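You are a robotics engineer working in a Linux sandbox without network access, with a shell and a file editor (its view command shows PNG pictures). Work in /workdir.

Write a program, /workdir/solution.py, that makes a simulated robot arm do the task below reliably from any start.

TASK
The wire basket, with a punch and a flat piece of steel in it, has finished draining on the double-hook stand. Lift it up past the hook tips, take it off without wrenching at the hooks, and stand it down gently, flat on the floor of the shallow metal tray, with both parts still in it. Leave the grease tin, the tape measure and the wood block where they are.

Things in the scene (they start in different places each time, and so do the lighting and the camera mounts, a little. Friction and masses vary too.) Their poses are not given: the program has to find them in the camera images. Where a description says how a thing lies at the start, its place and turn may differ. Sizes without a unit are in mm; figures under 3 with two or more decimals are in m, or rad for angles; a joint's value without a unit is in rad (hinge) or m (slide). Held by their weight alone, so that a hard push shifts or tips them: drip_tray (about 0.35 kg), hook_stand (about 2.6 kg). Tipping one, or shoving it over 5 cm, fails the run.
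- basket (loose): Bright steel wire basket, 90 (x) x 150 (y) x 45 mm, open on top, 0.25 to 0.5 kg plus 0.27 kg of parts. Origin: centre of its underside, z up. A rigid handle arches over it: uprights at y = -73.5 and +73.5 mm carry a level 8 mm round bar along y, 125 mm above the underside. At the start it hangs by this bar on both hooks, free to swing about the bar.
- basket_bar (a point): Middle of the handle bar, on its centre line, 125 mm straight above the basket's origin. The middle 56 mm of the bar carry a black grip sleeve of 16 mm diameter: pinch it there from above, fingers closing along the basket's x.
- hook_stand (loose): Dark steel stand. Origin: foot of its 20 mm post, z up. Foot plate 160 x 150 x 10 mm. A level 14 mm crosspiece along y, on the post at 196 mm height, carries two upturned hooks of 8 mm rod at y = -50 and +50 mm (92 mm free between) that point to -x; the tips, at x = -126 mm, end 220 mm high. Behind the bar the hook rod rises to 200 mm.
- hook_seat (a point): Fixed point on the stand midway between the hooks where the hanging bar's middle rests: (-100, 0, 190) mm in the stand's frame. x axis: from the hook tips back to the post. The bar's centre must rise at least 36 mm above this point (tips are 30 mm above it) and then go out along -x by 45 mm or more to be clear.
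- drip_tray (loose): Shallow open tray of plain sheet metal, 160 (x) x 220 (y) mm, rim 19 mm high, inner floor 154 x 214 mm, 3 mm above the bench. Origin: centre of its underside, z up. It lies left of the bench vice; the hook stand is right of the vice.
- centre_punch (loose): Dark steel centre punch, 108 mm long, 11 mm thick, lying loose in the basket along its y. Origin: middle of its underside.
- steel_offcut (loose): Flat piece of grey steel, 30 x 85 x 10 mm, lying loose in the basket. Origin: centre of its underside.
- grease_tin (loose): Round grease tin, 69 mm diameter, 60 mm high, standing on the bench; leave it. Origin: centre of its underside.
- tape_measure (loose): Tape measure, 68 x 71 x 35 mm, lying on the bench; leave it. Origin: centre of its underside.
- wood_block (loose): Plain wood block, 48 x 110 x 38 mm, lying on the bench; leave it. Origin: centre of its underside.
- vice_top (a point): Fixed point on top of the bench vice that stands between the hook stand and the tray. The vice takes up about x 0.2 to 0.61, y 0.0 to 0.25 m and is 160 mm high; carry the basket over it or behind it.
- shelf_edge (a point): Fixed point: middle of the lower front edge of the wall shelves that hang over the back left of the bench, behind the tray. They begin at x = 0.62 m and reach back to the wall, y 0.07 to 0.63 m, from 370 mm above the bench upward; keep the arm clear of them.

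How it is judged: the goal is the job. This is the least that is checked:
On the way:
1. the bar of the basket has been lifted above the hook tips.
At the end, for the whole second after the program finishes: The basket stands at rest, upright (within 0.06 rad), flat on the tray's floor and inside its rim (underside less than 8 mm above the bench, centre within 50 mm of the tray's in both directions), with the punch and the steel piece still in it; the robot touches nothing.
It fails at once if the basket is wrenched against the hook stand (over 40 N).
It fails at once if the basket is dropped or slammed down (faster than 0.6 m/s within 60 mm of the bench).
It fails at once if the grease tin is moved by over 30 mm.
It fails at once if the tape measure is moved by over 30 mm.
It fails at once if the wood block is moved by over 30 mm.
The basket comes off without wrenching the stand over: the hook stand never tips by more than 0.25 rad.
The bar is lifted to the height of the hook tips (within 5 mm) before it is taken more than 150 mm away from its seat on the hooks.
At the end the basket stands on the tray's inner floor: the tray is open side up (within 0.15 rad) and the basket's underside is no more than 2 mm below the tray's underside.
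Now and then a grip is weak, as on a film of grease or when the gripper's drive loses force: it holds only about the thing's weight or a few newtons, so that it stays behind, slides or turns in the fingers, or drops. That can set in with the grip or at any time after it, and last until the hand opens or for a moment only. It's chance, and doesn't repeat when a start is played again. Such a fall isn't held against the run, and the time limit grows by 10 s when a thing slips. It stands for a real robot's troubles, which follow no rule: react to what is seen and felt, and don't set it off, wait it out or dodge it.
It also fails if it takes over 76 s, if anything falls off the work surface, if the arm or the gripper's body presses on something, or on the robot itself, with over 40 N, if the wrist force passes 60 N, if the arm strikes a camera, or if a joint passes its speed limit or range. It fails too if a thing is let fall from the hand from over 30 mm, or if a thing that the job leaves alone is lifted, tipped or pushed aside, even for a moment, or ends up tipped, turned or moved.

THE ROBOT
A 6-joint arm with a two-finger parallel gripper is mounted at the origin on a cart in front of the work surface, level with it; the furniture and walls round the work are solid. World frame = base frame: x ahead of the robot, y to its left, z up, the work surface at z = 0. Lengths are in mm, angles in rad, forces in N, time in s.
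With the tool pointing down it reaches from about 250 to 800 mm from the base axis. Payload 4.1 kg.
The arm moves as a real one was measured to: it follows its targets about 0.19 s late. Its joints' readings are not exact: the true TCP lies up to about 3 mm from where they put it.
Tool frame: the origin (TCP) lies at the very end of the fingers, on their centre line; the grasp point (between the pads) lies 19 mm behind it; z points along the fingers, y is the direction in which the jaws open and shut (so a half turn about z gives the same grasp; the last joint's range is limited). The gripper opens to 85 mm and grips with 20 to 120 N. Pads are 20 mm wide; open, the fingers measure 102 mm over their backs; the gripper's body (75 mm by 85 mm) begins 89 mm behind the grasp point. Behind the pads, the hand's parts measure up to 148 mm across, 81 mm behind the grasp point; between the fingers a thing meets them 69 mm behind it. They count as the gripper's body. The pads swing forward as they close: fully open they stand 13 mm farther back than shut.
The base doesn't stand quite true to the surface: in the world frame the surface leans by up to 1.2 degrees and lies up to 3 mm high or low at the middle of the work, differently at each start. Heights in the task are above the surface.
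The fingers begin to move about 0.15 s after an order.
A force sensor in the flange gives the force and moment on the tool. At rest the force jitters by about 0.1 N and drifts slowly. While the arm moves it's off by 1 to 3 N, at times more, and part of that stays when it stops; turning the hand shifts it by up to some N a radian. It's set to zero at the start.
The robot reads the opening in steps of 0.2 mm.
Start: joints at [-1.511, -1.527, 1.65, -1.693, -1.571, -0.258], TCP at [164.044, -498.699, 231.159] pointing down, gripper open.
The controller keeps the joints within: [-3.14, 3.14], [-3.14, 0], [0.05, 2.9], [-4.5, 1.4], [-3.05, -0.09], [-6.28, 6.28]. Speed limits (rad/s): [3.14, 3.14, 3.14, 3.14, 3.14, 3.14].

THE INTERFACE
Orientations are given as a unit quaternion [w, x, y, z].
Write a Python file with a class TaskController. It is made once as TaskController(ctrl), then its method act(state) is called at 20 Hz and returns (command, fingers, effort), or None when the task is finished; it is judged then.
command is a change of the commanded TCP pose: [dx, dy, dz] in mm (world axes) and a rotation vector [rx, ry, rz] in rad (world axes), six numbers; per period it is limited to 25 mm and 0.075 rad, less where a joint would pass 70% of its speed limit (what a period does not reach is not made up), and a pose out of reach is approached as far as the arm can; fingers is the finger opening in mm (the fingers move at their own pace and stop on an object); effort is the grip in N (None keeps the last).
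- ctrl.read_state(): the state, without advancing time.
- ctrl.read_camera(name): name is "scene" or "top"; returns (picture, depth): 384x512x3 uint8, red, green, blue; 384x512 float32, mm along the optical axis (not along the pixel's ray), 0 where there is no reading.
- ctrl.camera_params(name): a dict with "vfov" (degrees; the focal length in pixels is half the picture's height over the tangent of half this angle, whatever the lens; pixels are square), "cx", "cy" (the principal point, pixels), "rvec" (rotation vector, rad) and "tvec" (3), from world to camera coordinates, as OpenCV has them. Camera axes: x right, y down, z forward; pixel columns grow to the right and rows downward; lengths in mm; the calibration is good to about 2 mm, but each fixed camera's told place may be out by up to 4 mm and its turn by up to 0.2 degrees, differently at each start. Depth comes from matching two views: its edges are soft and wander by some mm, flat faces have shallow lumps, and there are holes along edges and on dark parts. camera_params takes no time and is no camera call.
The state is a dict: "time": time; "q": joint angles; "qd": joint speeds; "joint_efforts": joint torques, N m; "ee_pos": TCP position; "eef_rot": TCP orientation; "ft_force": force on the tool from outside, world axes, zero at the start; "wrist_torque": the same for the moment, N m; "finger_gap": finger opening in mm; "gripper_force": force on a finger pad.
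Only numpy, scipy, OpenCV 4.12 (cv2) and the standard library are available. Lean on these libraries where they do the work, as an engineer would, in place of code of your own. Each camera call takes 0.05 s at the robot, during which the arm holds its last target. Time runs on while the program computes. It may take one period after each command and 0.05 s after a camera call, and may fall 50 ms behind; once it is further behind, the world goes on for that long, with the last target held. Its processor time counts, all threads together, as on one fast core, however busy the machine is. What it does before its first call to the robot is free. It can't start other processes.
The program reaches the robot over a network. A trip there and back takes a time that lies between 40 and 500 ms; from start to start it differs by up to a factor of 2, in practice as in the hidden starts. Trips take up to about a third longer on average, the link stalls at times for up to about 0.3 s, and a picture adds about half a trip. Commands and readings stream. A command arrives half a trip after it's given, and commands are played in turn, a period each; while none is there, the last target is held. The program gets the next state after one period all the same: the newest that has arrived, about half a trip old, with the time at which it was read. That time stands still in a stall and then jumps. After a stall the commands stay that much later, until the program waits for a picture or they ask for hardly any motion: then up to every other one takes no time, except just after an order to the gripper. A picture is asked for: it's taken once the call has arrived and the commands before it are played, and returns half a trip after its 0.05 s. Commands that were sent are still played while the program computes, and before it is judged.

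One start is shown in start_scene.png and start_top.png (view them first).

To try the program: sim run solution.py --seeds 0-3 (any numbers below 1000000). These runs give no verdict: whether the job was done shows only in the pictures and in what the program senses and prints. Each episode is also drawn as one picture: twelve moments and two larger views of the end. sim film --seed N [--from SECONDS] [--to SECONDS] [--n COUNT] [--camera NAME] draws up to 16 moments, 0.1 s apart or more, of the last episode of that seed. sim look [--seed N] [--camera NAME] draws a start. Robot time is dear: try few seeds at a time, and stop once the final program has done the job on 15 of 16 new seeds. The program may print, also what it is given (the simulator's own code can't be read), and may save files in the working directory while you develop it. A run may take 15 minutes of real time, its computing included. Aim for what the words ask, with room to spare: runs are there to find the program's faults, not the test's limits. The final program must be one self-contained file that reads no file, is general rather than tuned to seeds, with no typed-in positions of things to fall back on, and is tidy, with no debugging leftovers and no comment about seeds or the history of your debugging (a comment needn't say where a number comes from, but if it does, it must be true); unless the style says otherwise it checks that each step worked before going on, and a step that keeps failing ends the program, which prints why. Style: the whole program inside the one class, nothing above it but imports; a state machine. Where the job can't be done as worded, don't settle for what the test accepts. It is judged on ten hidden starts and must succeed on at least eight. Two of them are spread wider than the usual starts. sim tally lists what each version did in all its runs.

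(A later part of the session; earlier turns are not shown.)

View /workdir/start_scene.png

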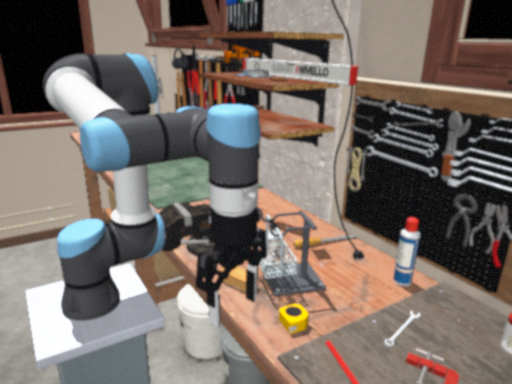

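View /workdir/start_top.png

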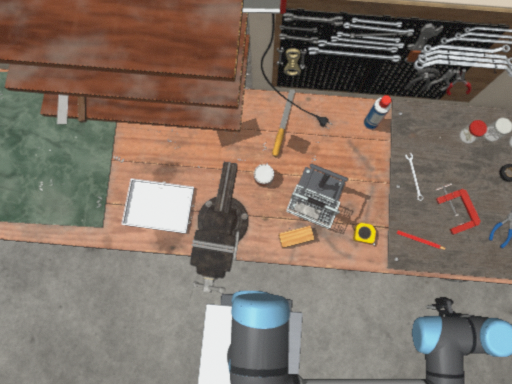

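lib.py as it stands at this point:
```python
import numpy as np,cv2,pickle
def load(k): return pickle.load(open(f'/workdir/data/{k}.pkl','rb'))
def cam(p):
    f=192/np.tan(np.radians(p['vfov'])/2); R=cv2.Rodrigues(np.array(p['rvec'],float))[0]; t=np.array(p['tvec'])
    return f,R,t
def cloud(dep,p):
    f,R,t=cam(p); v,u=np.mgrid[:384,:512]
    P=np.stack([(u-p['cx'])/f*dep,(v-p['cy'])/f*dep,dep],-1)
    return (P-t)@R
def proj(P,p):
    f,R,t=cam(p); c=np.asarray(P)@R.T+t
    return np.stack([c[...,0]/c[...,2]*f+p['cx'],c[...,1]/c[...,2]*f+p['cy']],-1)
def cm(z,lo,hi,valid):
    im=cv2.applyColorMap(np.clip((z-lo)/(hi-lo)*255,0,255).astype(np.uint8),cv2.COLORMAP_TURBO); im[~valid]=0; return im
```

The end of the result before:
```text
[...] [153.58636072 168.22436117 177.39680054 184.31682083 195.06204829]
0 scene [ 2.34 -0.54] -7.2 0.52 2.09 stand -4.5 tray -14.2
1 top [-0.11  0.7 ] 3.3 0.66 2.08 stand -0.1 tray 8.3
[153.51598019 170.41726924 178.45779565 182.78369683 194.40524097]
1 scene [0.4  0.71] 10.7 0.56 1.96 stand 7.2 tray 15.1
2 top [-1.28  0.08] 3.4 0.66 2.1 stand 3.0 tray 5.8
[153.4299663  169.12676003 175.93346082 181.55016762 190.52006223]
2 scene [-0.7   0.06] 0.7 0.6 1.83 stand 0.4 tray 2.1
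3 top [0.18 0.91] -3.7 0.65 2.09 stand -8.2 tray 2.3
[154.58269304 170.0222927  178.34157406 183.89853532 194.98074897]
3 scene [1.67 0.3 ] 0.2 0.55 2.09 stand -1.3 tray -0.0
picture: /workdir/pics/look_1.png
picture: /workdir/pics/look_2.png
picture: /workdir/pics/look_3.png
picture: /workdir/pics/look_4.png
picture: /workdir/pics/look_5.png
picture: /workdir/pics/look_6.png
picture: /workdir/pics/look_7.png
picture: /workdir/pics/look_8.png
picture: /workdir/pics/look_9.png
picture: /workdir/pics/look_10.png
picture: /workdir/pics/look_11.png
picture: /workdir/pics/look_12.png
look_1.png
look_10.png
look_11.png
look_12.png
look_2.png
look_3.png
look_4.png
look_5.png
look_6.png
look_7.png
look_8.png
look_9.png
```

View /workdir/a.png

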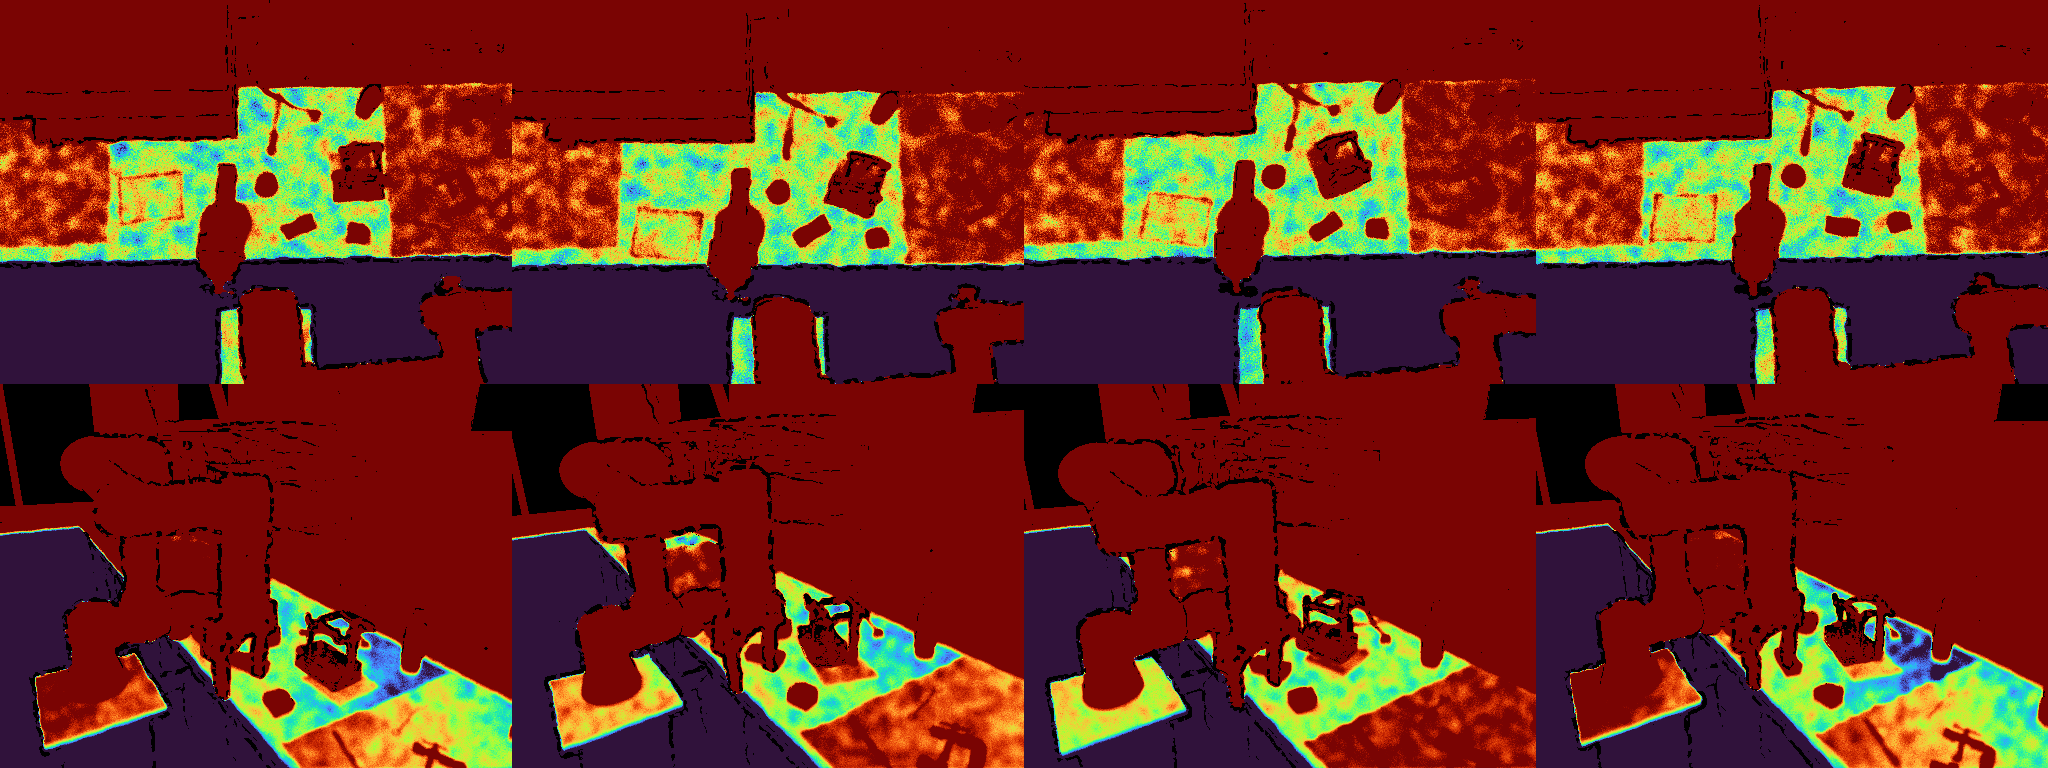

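```bash
cd /workdir; python3 -c "
import cv2,numpy as np
I=[cv2.imread(f'pics/look_{i}.png') for i in range(1,13)];print(I[0].shape)
I=[cv2.resize(cv2.resize(i,(512,384))[90:290,80:420],None,fx=1.8,fy=1.8) for i in I]
cv2.imwrite('a.png',np.vstack([np.hstack(I[i:i+3]) for i in range(0,12,3)]))"
```

View /workdir/a.png

```text
(384, 512, 3)
```

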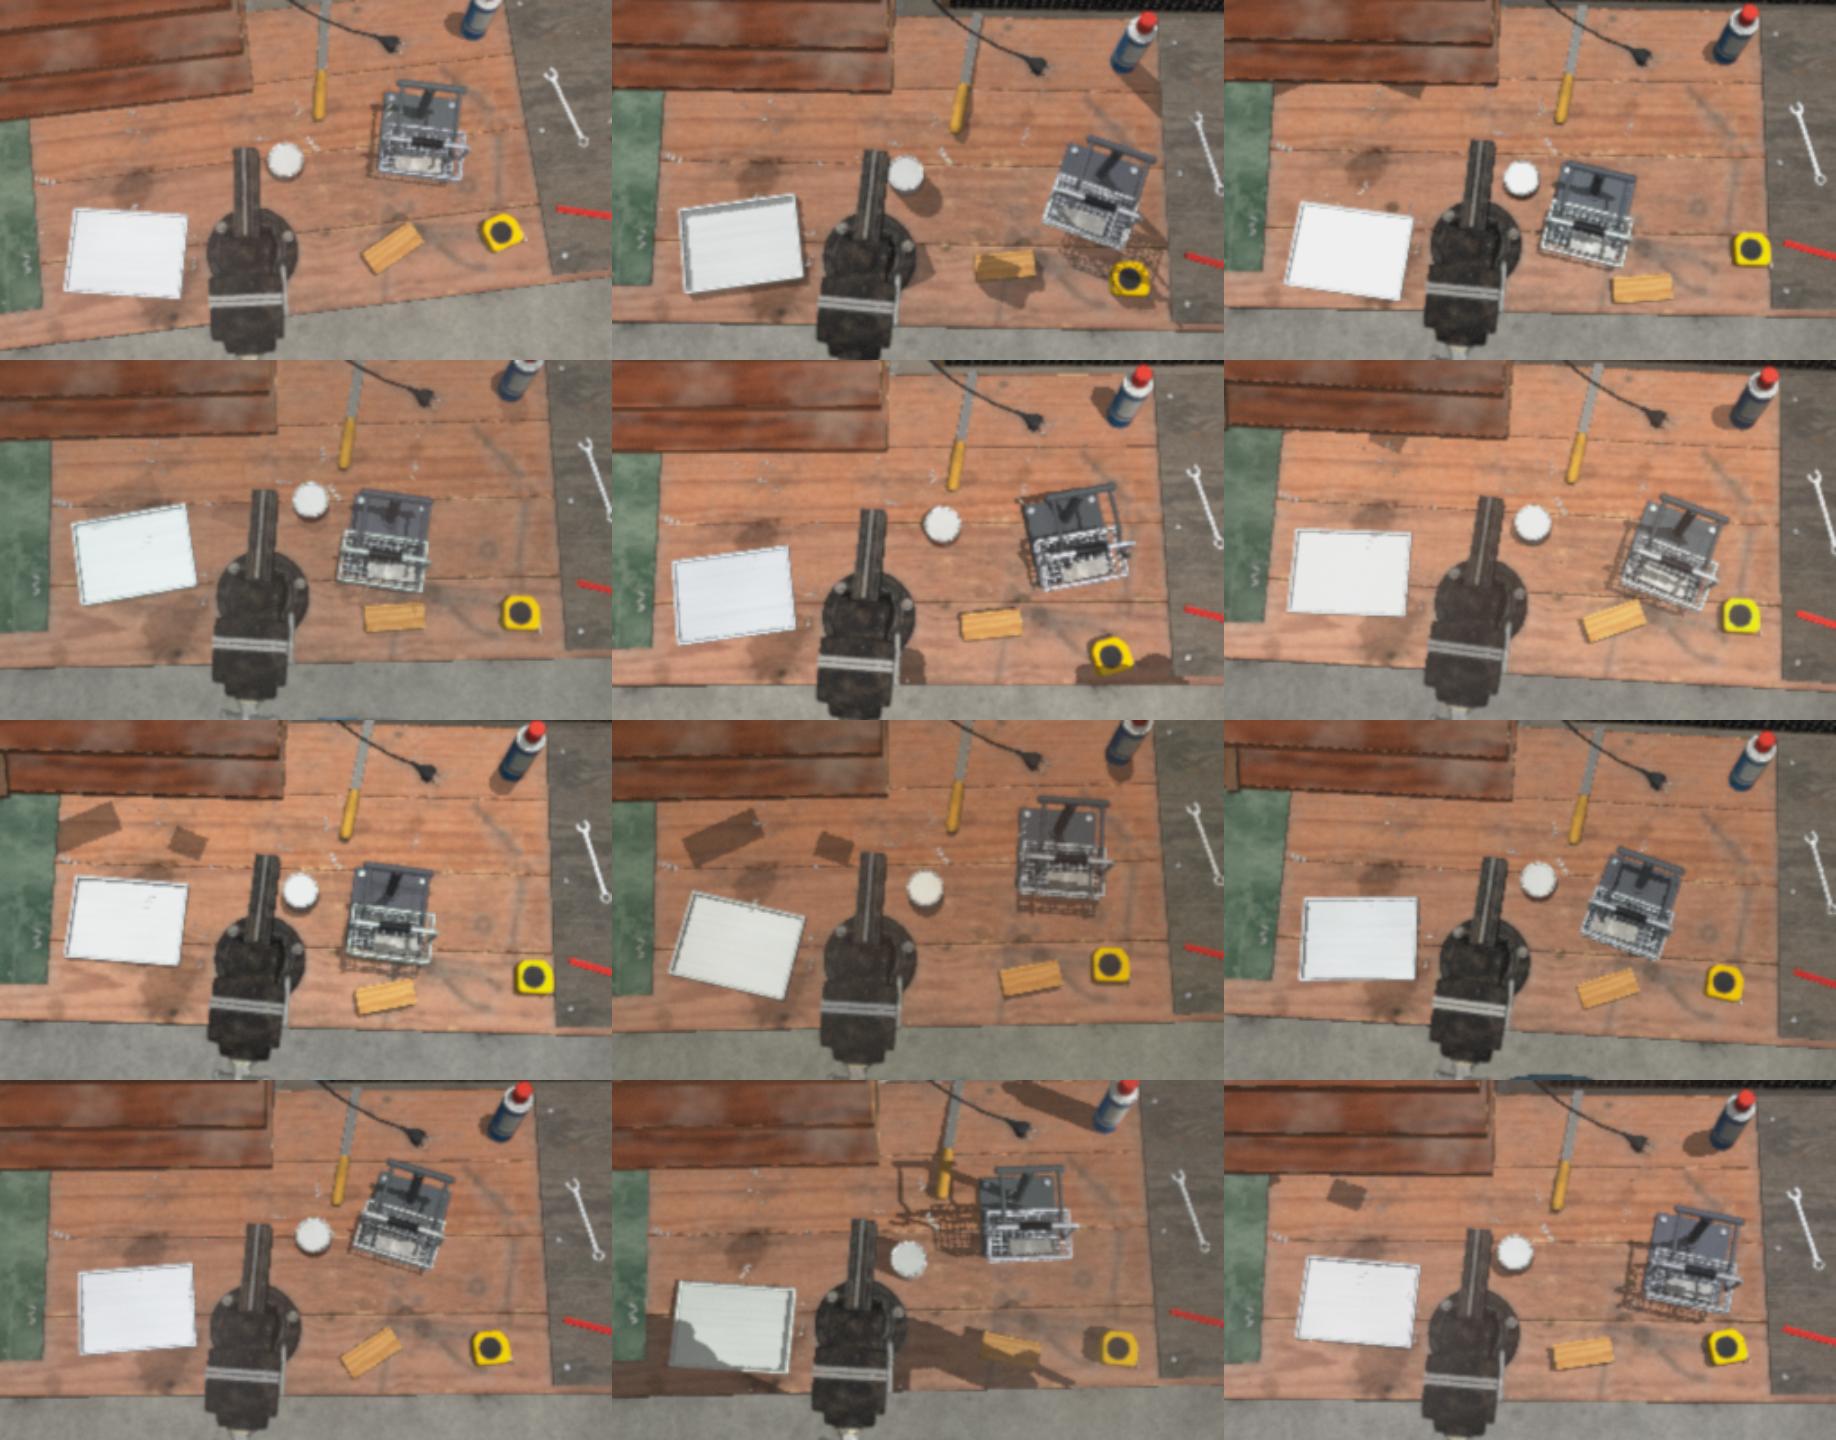

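```bash
cd /workdir; cat > solution.py <<'E'
import cv2
import numpy as np
from scipy import ndimage, optimize
from scipy.spatial.transform import Rotation


class TaskController:
    """Takes the wire basket off its hook stand and stands it in the drip tray.

    A state machine: each state is a generator that yields one robot command per
    period and returns the name of the next state. Units: mm, rad, N, s.
    """

    PERIOD = 0.05
    UP = np.array([0.0, 0.0, 1.0])

    # Sizes from the task description.
    BAR_HEIGHT = 125.0
    SEAT_HEIGHT = 190.0
    SEAT_TO_POST = 100.0
    SLEEVE_DIAMETER = 16.0
    TRAY_SIZE = (160.0, 220.0)
    TRAY_FLOOR = 3.0
    TRAY_RIM = 19.0
    VICE_HEIGHT = 160.0
    VICE_Y = (0.0, 250.0)
    WORK_AREA = ((200.0, 760.0), (-620.0, 680.0))

    # Motion and grip settings.
    PINCH_DEPTH = 21.0
    UNHOOK_LIFT = 52.0
    UNHOOK_OUT = 95.0
    CARRY_CLEARANCE = 45.0
    TRANSIT_MAX_X = 480.0
    OPEN_GAP = 60.0
    LIGHT_GRIP = 20.0
    FIRM_GRIP = 80.0
    MAX_TRIES = 4

    def __init__(self, ctrl):
        cv2.setNumThreads(1)
        self.ctrl = ctrl
        self.cameras = {name: self._camera_model(name) for name in ("top", "scene")}
        self.now = ctrl.read_state()
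        self.target = np.array(self.now["ee_pos"], float)
        w, x, y, z = self.now["eef_rot"]
        jaw_axis = Rotation.from_quat([x, y, z, w]).apply([0, -1, 0])
        self.yaw = np.arctan2(jaw_axis[1], jaw_axis[0])
        self.home = (self.target.copy(), self.yaw)
        self.fingers, self.effort = 85.0, self.LIGHT_GRIP
        self.plane = self.tray = self.bar = self.bar_yaw = self.post_side = None
        self.empty_force = np.zeros(3)
        self.failures = {}
        self.states = {
            "survey": self._survey,
            "approach": self._approach,
            "pinch": self._pinch,
            "lift": self._lift,
            "unhook": self._unhook,
            "carry": self._carry,
            "set_down": self._set_down,
            "release": self._release,
            "park": self._park,
        }
        self.state = "survey"
        self.steps = self.states[self.state]()

    def act(self, state):
        self.now = state
        while self.state in self.states:
            try:
                return next(self.steps)
            except StopIteration as finished:
                self.state = finished.value
                if self.state in self.states:
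                    self.steps = self.states[self.state]()
        return None

    def _retry(self, reason, next_state):
        """Counts a failure of the current state; too many end the program."""
        self.failures[self.state] = self.failures.get(self.state, 0) + 1
        if self.failures[self.state] >= self.MAX_TRIES:
            print(f"Giving up in '{self.state}': {reason}.")
            return "failed"
        print(f"{self.now['time']:.1f} s, '{self.state}': {reason}; trying again.")
        return next_state

    # ------------------------------------------------------------------ states

    def _survey(self):
        yield self._command()
        picture, points = self._look("top", 4)
        if self.plane is None:
            self.plane = self._fit_bench(picture, points)
        if self.tray is None:
            self.tray = self._find_tray(picture)
        if self.tray is None:
            return self._retry("the tray is not to be seen", "survey")
        found = self._find_bar(picture, points)
        if found is None:
            return self._retry("the basket's handle is not to be seen", "survey")
        self.bar, self.bar_yaw, self.hanging = found
        if not self.hanging and np.linalg.norm(self.bar[:2] - self.tray[0][:2]) < 30:
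            print("The basket stands in the tray.")
            return "done"
        return "approach"

    def _approach(self):
        self.fingers, self.effort = self.OPEN_GAP, self.LIGHT_GRIP
        above = self.bar + 60 * self.UP
        yield from self._move([*self.target[:2], max(self.target[2], 300)], speed=300)
        yield from self._move([*above[:2], self.target[2]], self.bar_yaw, speed=450, swing=True)
        yield from self._move(above, speed=300)
        yield from self._move(self.bar - self.PINCH_DEPTH * self.UP, speed=100)
        yield from self._settle()
        return "pinch"

    def _pinch(self):
        self.empty_force = yield from self._mean_force()
        axis = self._heading(self.yaw)
        self.fingers = 36.0
        yield from self._wait(0.3)
        for _ in range(60):
            self.fingers = max(self.fingers - 0.7, 0.0)
            push = self._load() @ axis
            yield self._command(axis * np.clip(0.1 * (push - np.clip(push, -1, 1)), -0.5, 0.5))
        self.fingers, self.effort = 0.0, self.FIRM_GRIP
        yield from self._wait(0.6)
        if not self._holding():
            return self._retry("the fingers did not close on the sleeve", "release")
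        return "lift"

    def _lift(self):
        yield from self._move(self.target + self.UNHOOK_LIFT * self.UP, speed=60)
        yield from self._settle()
        self._look("scene", 1)
        if not self._holding():
            return self._retry("the basket slipped", "release")
        return "unhook" if self.hanging else "carry"

    def _unhook(self):
        yield from self._move(self.target - self.UNHOOK_OUT * self._heading(self.yaw), speed=90)
        return "carry"

    def _carry(self):
        centre, yaw = self.tray
        z = self._bench_z(centre) + self.VICE_HEIGHT + self.CARRY_CLEARANCE + self.BAR_HEIGHT - self.PINCH_DEPTH
        yield from self._move([*self.target[:2], z], speed=200)
        yield from self._move([*centre[:2], z], yaw, speed=450, swing=True)
        if not self._holding():
            return self._retry("the basket slipped", "release")
        return "set_down"

    def _set_down(self):
        rest = self.tray[0] + (self.BAR_HEIGHT - self.PINCH_DEPTH) * self.UP
        yield from self._move(rest + 25 * self.UP, speed=200)
        self.effort = self.LIGHT_GRIP
        yield from self._settle()
        free = yield from self._mean_force()
        while self.target[2] > rest[2] - 15 and self.now["ft_force"][2] - free[2] < 3:
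            yield self._command(-5 * self.PERIOD * self.UP)
        yield from self._wait(1.0)
        return "release"

    def _release(self):
        self.fingers = self.now["finger_gap"]
        while self.fingers < self.OPEN_GAP:
            self.fingers += 2.0
            yield self._command()
        yield from self._wait(0.5)
        return "park"

    def _park(self):
        yield from self._move([*self.target[:2], max(self.target[2], 300)], speed=300)
        yield from self._move([*self.home[0][:2], self.target[2]], self.home[1], speed=600, swing=True)
        yield from self._settle()
        return "survey"

    # ------------------------------------------------------------------ motion

    def _command(self, shift=(0.0, 0.0, 0.0), turn=0.0):
        self.target = self.target + shift
        self.yaw += turn
        return np.array([*shift, 0.0, 0.0, turn]), self.fingers, self.effort

    def _wait(self, seconds):
        for _ in range(round(seconds / self.PERIOD)):
            yield self._command()

    def _settle(self):
        for _ in range(40):
            if np.linalg.norm(self.now["ee_pos"] - self.target) < 0.7:
                return
            yield self._command()

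    def _move(self, goal, yaw=None, speed=100.0, swing=False):
        start, start_yaw = self.target.copy(), self.yaw
        goal = np.array(goal, float)
        turn = 0.0 if yaw is None else yaw - start_yaw
        ends = np.array([start, goal])
        radii = np.hypot(ends[:, 0], ends[:, 1])
        bearings = np.arctan2(ends[:, 1], ends[:, 0])
        length = np.linalg.norm(goal - start)
        if swing:
            length = max(length, radii.max() * abs(np.diff(bearings)[0]))
        duration = max(np.pi / 2 * length / min(speed, 450), np.sqrt(5 * length / 1200), np.pi / 2 * abs(turn))
        count = max(1, int(np.ceil(duration / self.PERIOD)))
        for share in (1 - np.cos(np.pi * np.arange(1, count + 1) / count)) / 2:
            point = start + share * (goal - start)
            if swing:
                point[:2] = (np.interp(share, [0, 1], radii) * self._heading(np.interp(share, [0, 1], bearings)))[:2]
                point[0] = min(point[0], max(self.TRANSIT_MAX_X, start[0] + share * (goal[0] - start[0])))
            yield self._command(point - self.target, start_yaw + share * turn - self.yaw)

    @staticmethod
    def _heading(yaw):
        return np.array([np.cos(yaw), np.sin(yaw), 0.0])

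    # ------------------------------------------------------------------- touch

    def _mean_force(self, count=4):
        readings = []
        for _ in range(count):
            yield self._command()
            readings.append(self.now["ft_force"])
        return np.mean(readings, axis=0)

    def _load(self):
        return self.now["ft_force"] - self.empty_force

    def _holding(self):
        return abs(self.now["finger_gap"] - self.SLEEVE_DIAMETER) < 5

    # ------------------------------------------------------------------ vision

    def _camera_model(self, name):
        params = self.ctrl.camera_params(name)
        focal = 192 / np.tan(np.radians(params["vfov"]) / 2)
        matrix = np.array([[focal, 0, params["cx"]], [0, focal, params["cy"]], [0, 0, 1]])
        rotation = Rotation.from_rotvec(params["rvec"]).as_matrix()
        centre = -rotation.T @ np.asarray(params["tvec"], float)
        rows, cols = np.mgrid[:384, :512]
        rays = np.dstack([cols, rows, np.ones_like(rows)]) @ np.linalg.inv(matrix).T @ rotation
        return {"projection": matrix @ rotation, "centre": centre, "rays": rays}

    def _look(self, name, count):
        """Averages some frames: the picture and each pixel's world point (NaN in holes)."""
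        pictures, depths = zip(*(self.ctrl.read_camera(name) for _ in range(count)))
        seen = np.count_nonzero(depths, axis=0)
        depth = np.where(seen > 0, np.sum(depths, axis=0) / np.maximum(seen, 1), np.nan)
        camera = self.cameras[name]
        return np.mean(pictures, axis=0, dtype=np.float32), camera["centre"] + camera["rays"] * depth[..., None]

    def _sample(self, name, image, points):
        """The values of a one-channel image where the camera sees the world points."""
        camera = self.cameras[name]
        pixels = (points - camera["centre"]) @ camera["projection"].T
        where = [pixels[..., 1] / pixels[..., 2], pixels[..., 0] / pixels[..., 2]]
        return ndimage.map_coordinates(image, where, order=1, mode="nearest")

    def _bench_z(self, points):
        return points[..., :2] @ self.plane[:2] + self.plane[2]

    def _at_height(self, xy, height):
        """World points that lie a height above the bench, along its normal."""
        xy = np.asarray(xy, float)
        return np.concatenate([xy, (self._bench_z(xy) + height)[..., None]], axis=-1)

    def _in_work_area(self, points):
        (x0, x1), (y0, y1) = self.WORK_AREA
        x, y = points[..., 0], points[..., 1]
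        return (x > x0) & (x < x1) & (y > y0) & (y < y1)

    def _fit_bench(self, picture, points):
        """The plane z = ax + by + c through the bare, reddish wood."""
        wood = self._in_work_area(points) & (np.abs(points[..., 2]) < 30) & (picture[..., 0] > 1.25 * picture[..., 1])
        bench = points[wood][::3]
        design = np.c_[bench[:, :2], np.ones(len(bench))]
        return optimize.least_squares(lambda plane: design @ plane - bench[:, 2], np.zeros(3),
                                      jac=lambda _: design, loss="cauchy", f_scale=3.0).x

    def _find_tray(self, picture):
        """Centre of the tray's floor and its yaw, from a grey patch of the tray's size."""
        step = 2.0
        (x0, x1), (_, y1) = self.WORK_AREA
        origin = np.array([x0, self.VICE_Y[1] - 80])
        grid = np.dstack(np.meshgrid(np.arange(x0, x1, step), np.arange(origin[1], y1, step)))
        rim = self._at_height(grid, self.TRAY_RIM)
        low = self._sample("top", picture.min(axis=2), rim)
        high = self._sample("top", picture.max(axis=2), rim)
        metal = ((low > 0.76 * high) & (high > 0.5 * np.median(high))).astype(np.float32)
        v, u = np.mgrid[-80:81, -80:81] * step
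        best = (-1.0, None, None)
        for yaw in np.radians(np.arange(-90, 90, 5)):
            margin = np.maximum(np.abs(u * np.cos(yaw) + v * np.sin(yaw)) - self.TRAY_SIZE[0] / 2,
                                np.abs(v * np.cos(yaw) - u * np.sin(yaw)) - self.TRAY_SIZE[1] / 2)
            inside, around = margin < 0, (margin >= 0) & (margin < 20)
            kernel = (inside / inside.sum() - around / around.sum()).astype(np.float32)
            _, score, _, cell = cv2.minMaxLoc(cv2.filter2D(metal, -1, kernel, borderType=cv2.BORDER_CONSTANT))
            if score > best[0]:
                best = (score, origin + step * np.array(cell), yaw)
        score, xy, yaw = best
        self.dbg_tray = score
        return (self._at_height(xy, self.TRAY_FLOOR), yaw) if score > 0.5 else None

    @staticmethod
    def _patch(along, across):
        return np.array([(x, y) for x in across for y in along], float)

    def _place(self, patch, centre, yaw):
        c, s = np.cos(yaw), np.sin(yaw)
        return centre + patch @ np.array([[c, s, 0], [-s, c, 0]])

    def _find_bar(self, picture, points):
        """The handle: a raised black sleeve with bright bar on either side."""
        light = np.log(picture.min(axis=2) + 10)
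        height = np.nan_to_num(points[..., 2] - self._bench_z(points))
        sleeve = self._patch(np.linspace(-24, 24, 9), (-4, 0, 4))
        ends = [self._patch(side * np.linspace(32, 68, 7), (0,)) for side in (-1, 1)]
        flanks = [self._patch(np.linspace(-24, 24, 5), (side * 13,)) for side in (-1, 1)]
        beside = [self._patch(np.r_[np.linspace(-68, -32, 7), np.linspace(32, 68, 7)], (side * 8,)) for side in (-1, 1)]

        def contrast(centre, yaw):
            def mean(patch):
                return self._sample("top", light, self._place(patch, centre, yaw)).mean(axis=-1)
            dark, bars = mean(sleeve), [mean(end) for end in ends]
            ridge = np.mean(bars, axis=0) - np.mean([mean(p) for p in beside], axis=0)
            return np.min(bars, axis=0) + 0.5 * np.min([mean(p) for p in flanks], axis=0) - 1.5 * dark + ridge

        top = ndimage.maximum_filter(height, 3)
        darker = ndimage.uniform_filter(light, 11) - light
        rows, cols = np.nonzero((top > 90) & (top < 330) & (darker > 0.3))
        camera = self.cameras["top"]
        rays = camera["rays"][rows, cols]
        seeds = camera["centre"] + rays * ((top[rows, cols] - camera["centre"][2]) / rays[:, 2])[:, None]
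        seeds = seeds[self._in_work_area(seeds)]
        if not len(seeds):
            return None
        yaws = np.radians(np.arange(-90, 90, 5))
        scores = np.array([contrast(seeds[:, None], yaw) for yaw in yaws])
        i, j = np.unravel_index(scores.argmax(), scores.shape)
        centre, yaw = seeds[j], yaws[i]
        measured = np.median(self._sample("top", top, self._place(sleeve, centre, yaw)))
        post = np.median(self._sample("top", top, self._place(self._patch(np.linspace(-50, 50, 11), (self.SEAT_TO_POST,)), centre, yaw)))
        hanging = abs(measured - self.SEAT_HEIGHT) < 25
        level = self.SEAT_HEIGHT if hanging else self.BAR_HEIGHT
        ray = centre - camera["centre"]
        xy = (camera["centre"] + ray * (self._bench_z(centre) + level - camera["centre"][2]) / ray[2])[:2]
        start = np.array([*xy, yaw])
        fit = optimize.minimize(lambda p: -contrast(self._at_height(p[:2], level), p[2]), start, method="Nelder-Mead",
                                options={"initial_simplex": start + np.vstack([np.zeros(3), np.diag([2, 2, 0.04])]),
                                         "xatol": 0.02, "fatol": 0.001})
        far = np.linalg.norm(seeds - centre, axis=1) > 40
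        self.dbg_bar = (len(seeds), -fit.fun, scores[:, far].max(), measured, post)
        return self._at_height(fit.x[:2], level), fit.x[2], hanging
E
cat > off.py <<'E'
from lib import *
import sys,time,importlib
from solution import TaskController
class Fake:
    def __init__(s,d): s.d=d; s.i=0
    def read_state(s): return s.d['state']
    def camera_params(s,n): return s.d[n+'_p']
    def read_camera(s,n): s.i+=1; return s.d[n][s.i%len(s.d[n])]
if __name__=='__main__':
  out=[]
  for k in range(4):
    d=load(f'c{k}'); c=TaskController(Fake(d)); t=time.process_time()
    pic,pts=c._look('top',4); c.plane=c._fit_bench(pic,pts); t1=time.process_time(); tr=c._find_tray(pic); t2=time.process_time(); b=c._find_bar(pic,pts)
    print(k,c.plane.round(4),tr,c.dbg_tray,'\n  ',b,np.round(c.dbg_bar,2),np.diff([t,t1,t2,time.process_time()]).round(2))
    row=[]
    for n in('top','scene'):
        im=cv2.resize(d[n][0][0][...,::-1],None,fx=6,fy=6,interpolation=cv2.INTER_CUBIC)
        P=c._place(np.array([(0,-73.5),(0,-28),(0,0),(0,28),(0,73.5)]),b[0],b[1])
        T=c._place(np.array([(80,110),(80,-110),(-80,110),(-80,-110)]),tr[0]+[0,0,16],tr[1])
        uv=(proj(np.r_[P,T],d[n+'_p'])+.5)*6
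        for q in uv: cv2.circle(im,tuple(q.astype(int)),3,(0,0,255),-1)
        u,v=uv[2].astype(int); row.append(im[v-240:v+240,u-240:u+240])
        if n=='top': u,v=uv[5:].mean(0).astype(int); row.append(im[v-240:v+240,u-240:u+240])
    out.append(np.vstack(row))
  cv2.imwrite('a.png',np.hstack(out))
E
python3 off.py
```

View /workdir/a.png

```text
0 [ 2.0000e-02  1.8000e-03 -3.8784e+00] (array([520.        , 388.        ,  10.20448443]), np.float64(0.08726646259971647)) 0.8607724905014038 
   (array([ 533.71267853, -315.41696179,  196.19562977]), np.float64(0.05733029250583111), np.True_) [436.     1.72   1.03 174.94 180.89] [0.07 0.4  0.36]
1 [1.4000e-03 1.1400e-02 1.8838e+00] (array([416.        , 374.        ,   9.72703127]), np.float64(-0.08726646259971647)) 0.8396855592727661 
   (array([ 528.01919631, -242.47850993,  189.84323298]), np.float64(-0.3441142355146364), np.True_) [378.     2.05   1.02 179.11 176.76] [0.06 0.34 0.24]
2 [-1.83000e-02  3.00000e-04  1.09901e+01] (array([434.        , 364.        ,   6.14417253]), np.float64(-0.17453292519943295)) 0.9000920653343201 
   (array([ 557.66836998, -193.10345537,  190.69540781]), np.float64(0.3143606651329054), np.True_) [440.     2.02   1.12 176.63 179.15] [0.04 0.4  0.36]
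3 [ 5.5000e-03  1.4300e-02 -7.0213e+00] (array([460.       , 396.       ,   4.1942348]), np.float64(-0.08726646259971647)) 0.8349654078483582 
   (array([ 566.095737  , -242.70438986,  182.61667168]), np.float64(-0.29403547032007926), np.True_) [441.     2.     1.08 180.43 181.39] [0.04 0.37 0.32]
```

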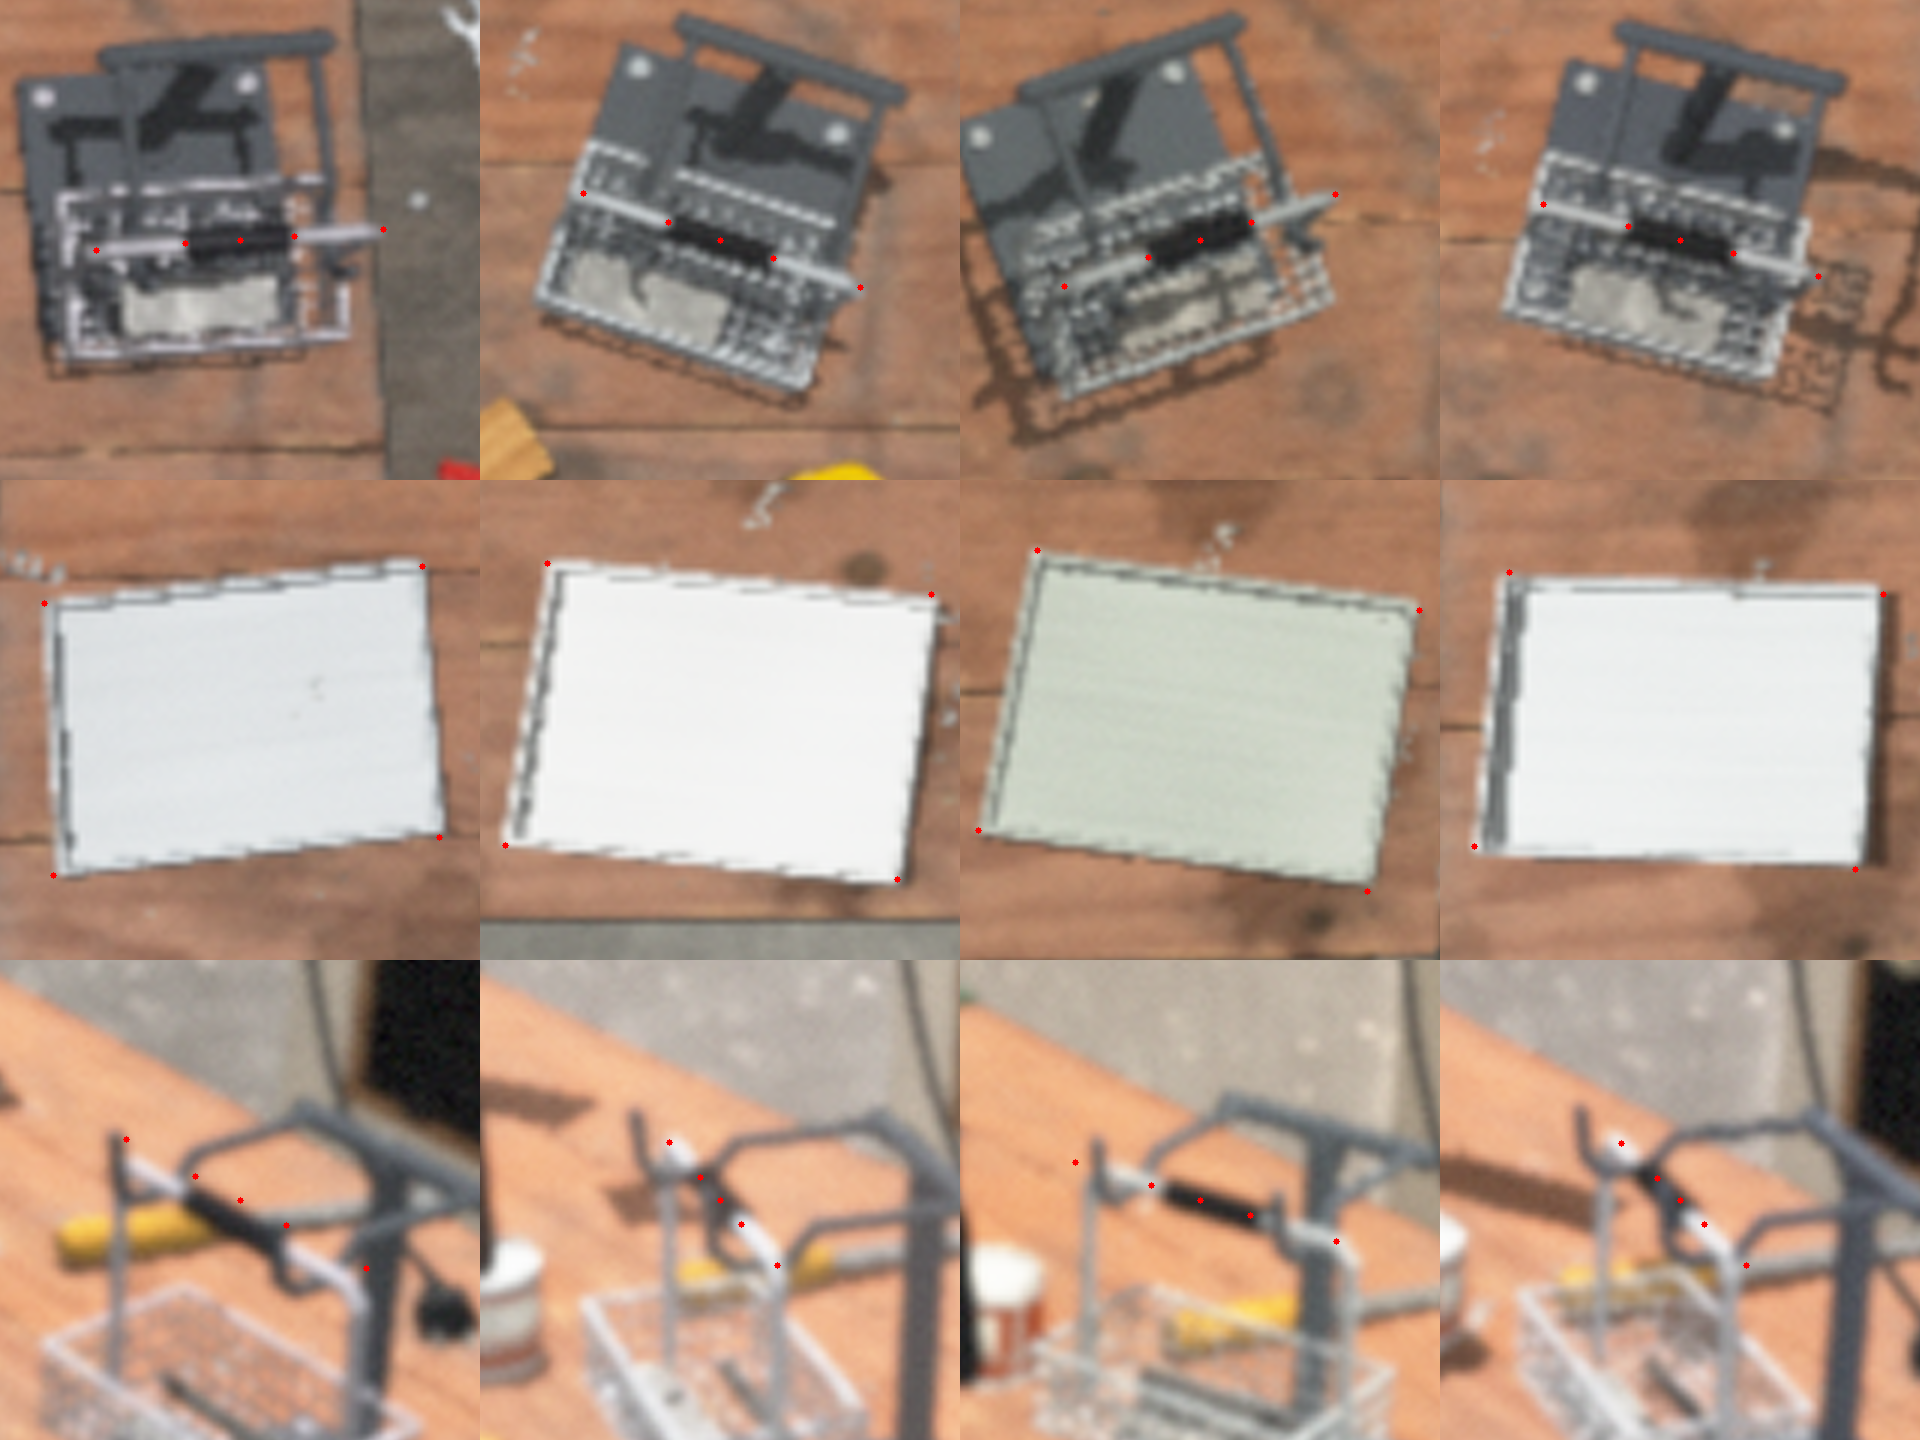

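```bash
cd /workdir; cat > wrap.txt <<'E'


import pickle, os
_Base = TaskController
class _Rec:
    def __init__(s, c, owner): s.c=c; s.frames=[]; s.o=owner
    def read_state(s): return s.c.read_state()
    def camera_params(s,n): return s.c.camera_params(n)
    def read_camera(s,n):
        r=s.c.read_camera(n); s.frames.append((n,s.o.state,dict(s.o.now),r)); return r
class TaskController(_Base):
    def __init__(s, ctrl):
        s.rec=_Rec(ctrl,s); s.log=[]; s.prev=None
        s.name='r%d'%int(abs(ctrl.camera_params('top')['tvec'][1])*1000)
        print('log',s.name)
        super().__init__(s.rec)
    def dump(s):
        pickle.dump(dict(log=s.log,frames=s.rec.frames,top_p=s.rec.camera_params('top'),scene_p=s.rec.camera_params('scene'),plane=s.plane,tray=s.tray,bar=s.bar),open(f'/workdir/data/{s.name}.pkl','wb'))
    def act(s, st):
        r=super().act(st)
        s.log.append((s.state,dict(st),s.target.copy(),s.yaw,s.fingers,s.effort))
        if s.state!=s.prev:
            print(f"  {st['time']:.1f} {s.state} p={st['ee_pos'].round(1)} F={st['ft_force'].round(1)} gap={st['finger_gap']:.1f}", getattr(s,'dbg',''))
            s.dbg=''; s.prev=s.state
            if s.state=='park': s.dump()
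        if r is None: s.dump()
        return r
E
cat solution.py wrap.txt > dev.py; sim run dev.py --seeds 0-1
cat > pl.py <<'E'
from lib import *
import sys
d=load(sys.argv[1]); t0,t1=float(sys.argv[2]),float(sys.argv[3]); st=int(sys.argv[4]) if len(sys.argv)>4 else 2
np.set_printoptions(suppress=True,linewidth=200)
for s,x,tg,yaw,f,e in d['log'][::st]:
    if t0<=x['time']<=t1: print(f"{x['time']:.2f} {s:8s}",tg.round(1),(x['ee_pos']-tg).round(1),'F',x['ft_force'].round(1),'T',x['wrist_torque'].round(2),f"g {f:.0f} {x['finger_gap']:.1f} {x['gripper_force']:.1f}")
E
```

```text
seed 0: ran (52.58 s, 0.29 s of it while the program computed)
  peaks (forces smoothed over 0.04 s; joint_speed as a share of its limit): {'wrist_N': 7.63, 'joint_speed': 0.44}
  printed:
    log r552440
      0.0 survey p=[ 164.  -498.7  231.1] F=[0. 0. 0.] gap=85.3 
      0.0 approach p=[ 164.  -498.7  231.1] F=[0. 0. 0.] gap=85.3 
      5.4 pinch p=[ 528.  -242.4  169.2] F=[ 4.7 -2.4  0.1] gap=60.0 
    9.4 s, 'pinch': the fingers did not close on the sleeve; trying again.
      9.4 release p=[ 528.1 -242.4  169. ] F=[ 4.8 -2.3  3.6] gap=10.5 
      11.2 park p=[ 527.9 -242.3  168.6] F=[ 5.1 -2.7  0. ] gap=60.4 
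      14.2 survey p=[ 164.5 -498.6  300. ] F=[0.2 0.3 0.1] gap=60.4 
      14.2 approach p=[ 164.3 -498.7  300. ] F=[0.1 0.2 0.1] gap=60.4 
      19.0 pinch p=[ 531.3 -243.7  169. ] F=[ 4.9 -2.9  0. ] gap=60.0 
    23.1 s, 'pinch': the fingers did not close on the sleeve; trying again.
      23.1 release p=[ 531.4 -243.8  169. ] F=[ 4.6 -2.4  4.2] gap=10.5 
      24.9 park p=[ 531.2 -243.7  168.6] F=[ 4.7 -2.7  0.2] gap=60.4 
      28.0 survey p=[ 164.5 -498.6  300. ] F=[ 0.2  0.3 -0. ] gap=60.4 
      28.1 approach p=[ 164.3 -498.7  300. ] F=[0.3 0.2 0.2] gap=60.4 
      33.2 pinch p=[ 535.  -244.3  169.1] F=[ 5.4 -2.5  0.6] gap=60.0 
    37.3 s, 'pinch': the fingers did not close on the sleeve; trying again.
      37.3 release p=[ 531.7 -243.1  168.9] F=[ 5.2 -2.3  3.3] gap=10.5 
      39.0 park p=[ 531.5 -243.   168.6] F=[ 5.  -2.6  0.1] gap=60.4 
      42.0 survey p=[ 164.6 -498.6  300. ] F=[ 0.4  0.1 -0.2] gap=60.4 
      42.1 approach p=[ 164.3 -498.6  300. ] F=[ 0.2  0.1 -0.2] gap=60.4 
      47.0 pinch p=[ 535.  -244.3  169.3] F=[ 4.8 -2.5  0.2] gap=60.0 
    Giving up in 'pinch': the fingers did not close on the sleeve.
      51.1 failed p=[ 532.9 -243.6  168.9] F=[ 5.3 -2.3  3.2] gap=10.5 
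seed 1: ran (54.29 s, 0.18 s of it while the program computed)
  peaks (forces smoothed over 0.04 s; joint_speed as a share of its limit): {'wrist_N': 4.35, 'joint_speed': 0.25}
  printed:
    log r519763
      0.0 survey p=[ 164.  -498.7  231.1] F=[0. 0. 0.] gap=85.3 
      0.0 approach p=[ 164.  -498.7  231.1] F=[0. 0. 0.] gap=85.3 
      5.8 pinch p=[ 557.7 -193.2  170. ] F=[-0.1 -0.   0.1] gap=60.0 
    9.9 s, 'pinch': the fingers did not close on the sleeve; trying again.
      9.9 release p=[ 557.9 -193.2  169.9] F=[-0.   0.3  4. ] gap=10.3 
      11.6 park p=[ 557.7 -193.2  169.5] F=[-0.   0.1  0.2] gap=60.2 
      14.8 survey p=[ 164.6 -498.6  300. ] F=[ 0.5 -0.   0.2] gap=60.2 
      14.8 approach p=[ 164.4 -498.7  300. ] F=[0.5 0.3 0.3] gap=60.2 
      20.1 pinch p=[ 557.7 -192.8  170. ] F=[-0.2  0.1  0.2] gap=60.0 
    24.2 s, 'pinch': the fingers did not close on the sleeve; trying again.
      24.2 release p=[ 557.9 -192.9  169.9] F=[0.2 0.  3.6] gap=10.3 
      25.9 park p=[ 557.7 -192.8  169.5] F=[0.2 0.2 0.5] gap=60.2 
      29.1 survey p=[ 164.7 -498.6  300. ] F=[0.5 0.3 0.1] gap=60.2 
      29.2 approach p=[ 164.4 -498.6  300. ] F=[0.2 0.4 0.2] gap=60.2 
      34.4 pinch p=[ 557.8 -193.1  170. ] F=[-0.1 -0.5  0.5] gap=60.0 
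    38.5 s, 'pinch': the fingers did not close on the sleeve; trying again.
      38.5 release p=[ 558.  -193.2  169.8] F=[0.1 0.  3.9] gap=10.3 
      40.2 park p=[ 557.8 -193.1  169.5] F=[ 0.2 -0.1  0.5] gap=60.2 
      43.4 survey p=[ 164.7 -498.6  300. ] F=[-0.1 -0.1  0.1] gap=60.2 
      43.5 approach p=[ 164.3 -498.6  300. ] F=[0.5 0.3 0.3] gap=60.2 
      48.7 pinch p=[ 557.8 -193.1  170. ] F=[-0.   0.2  0.2] gap=60.0 
    Giving up in 'pinch': the fingers did not close on the sleeve.
      52.8 failed p=[ 558.  -193.2  169.9] F=[0.2 0.4 3.9] gap=10.3 
seed 0 drawn, picture: /workdir/pics/film_6_0.png
seed 1 drawn, picture: /workdir/pics/film_6_1.png
2 run
```

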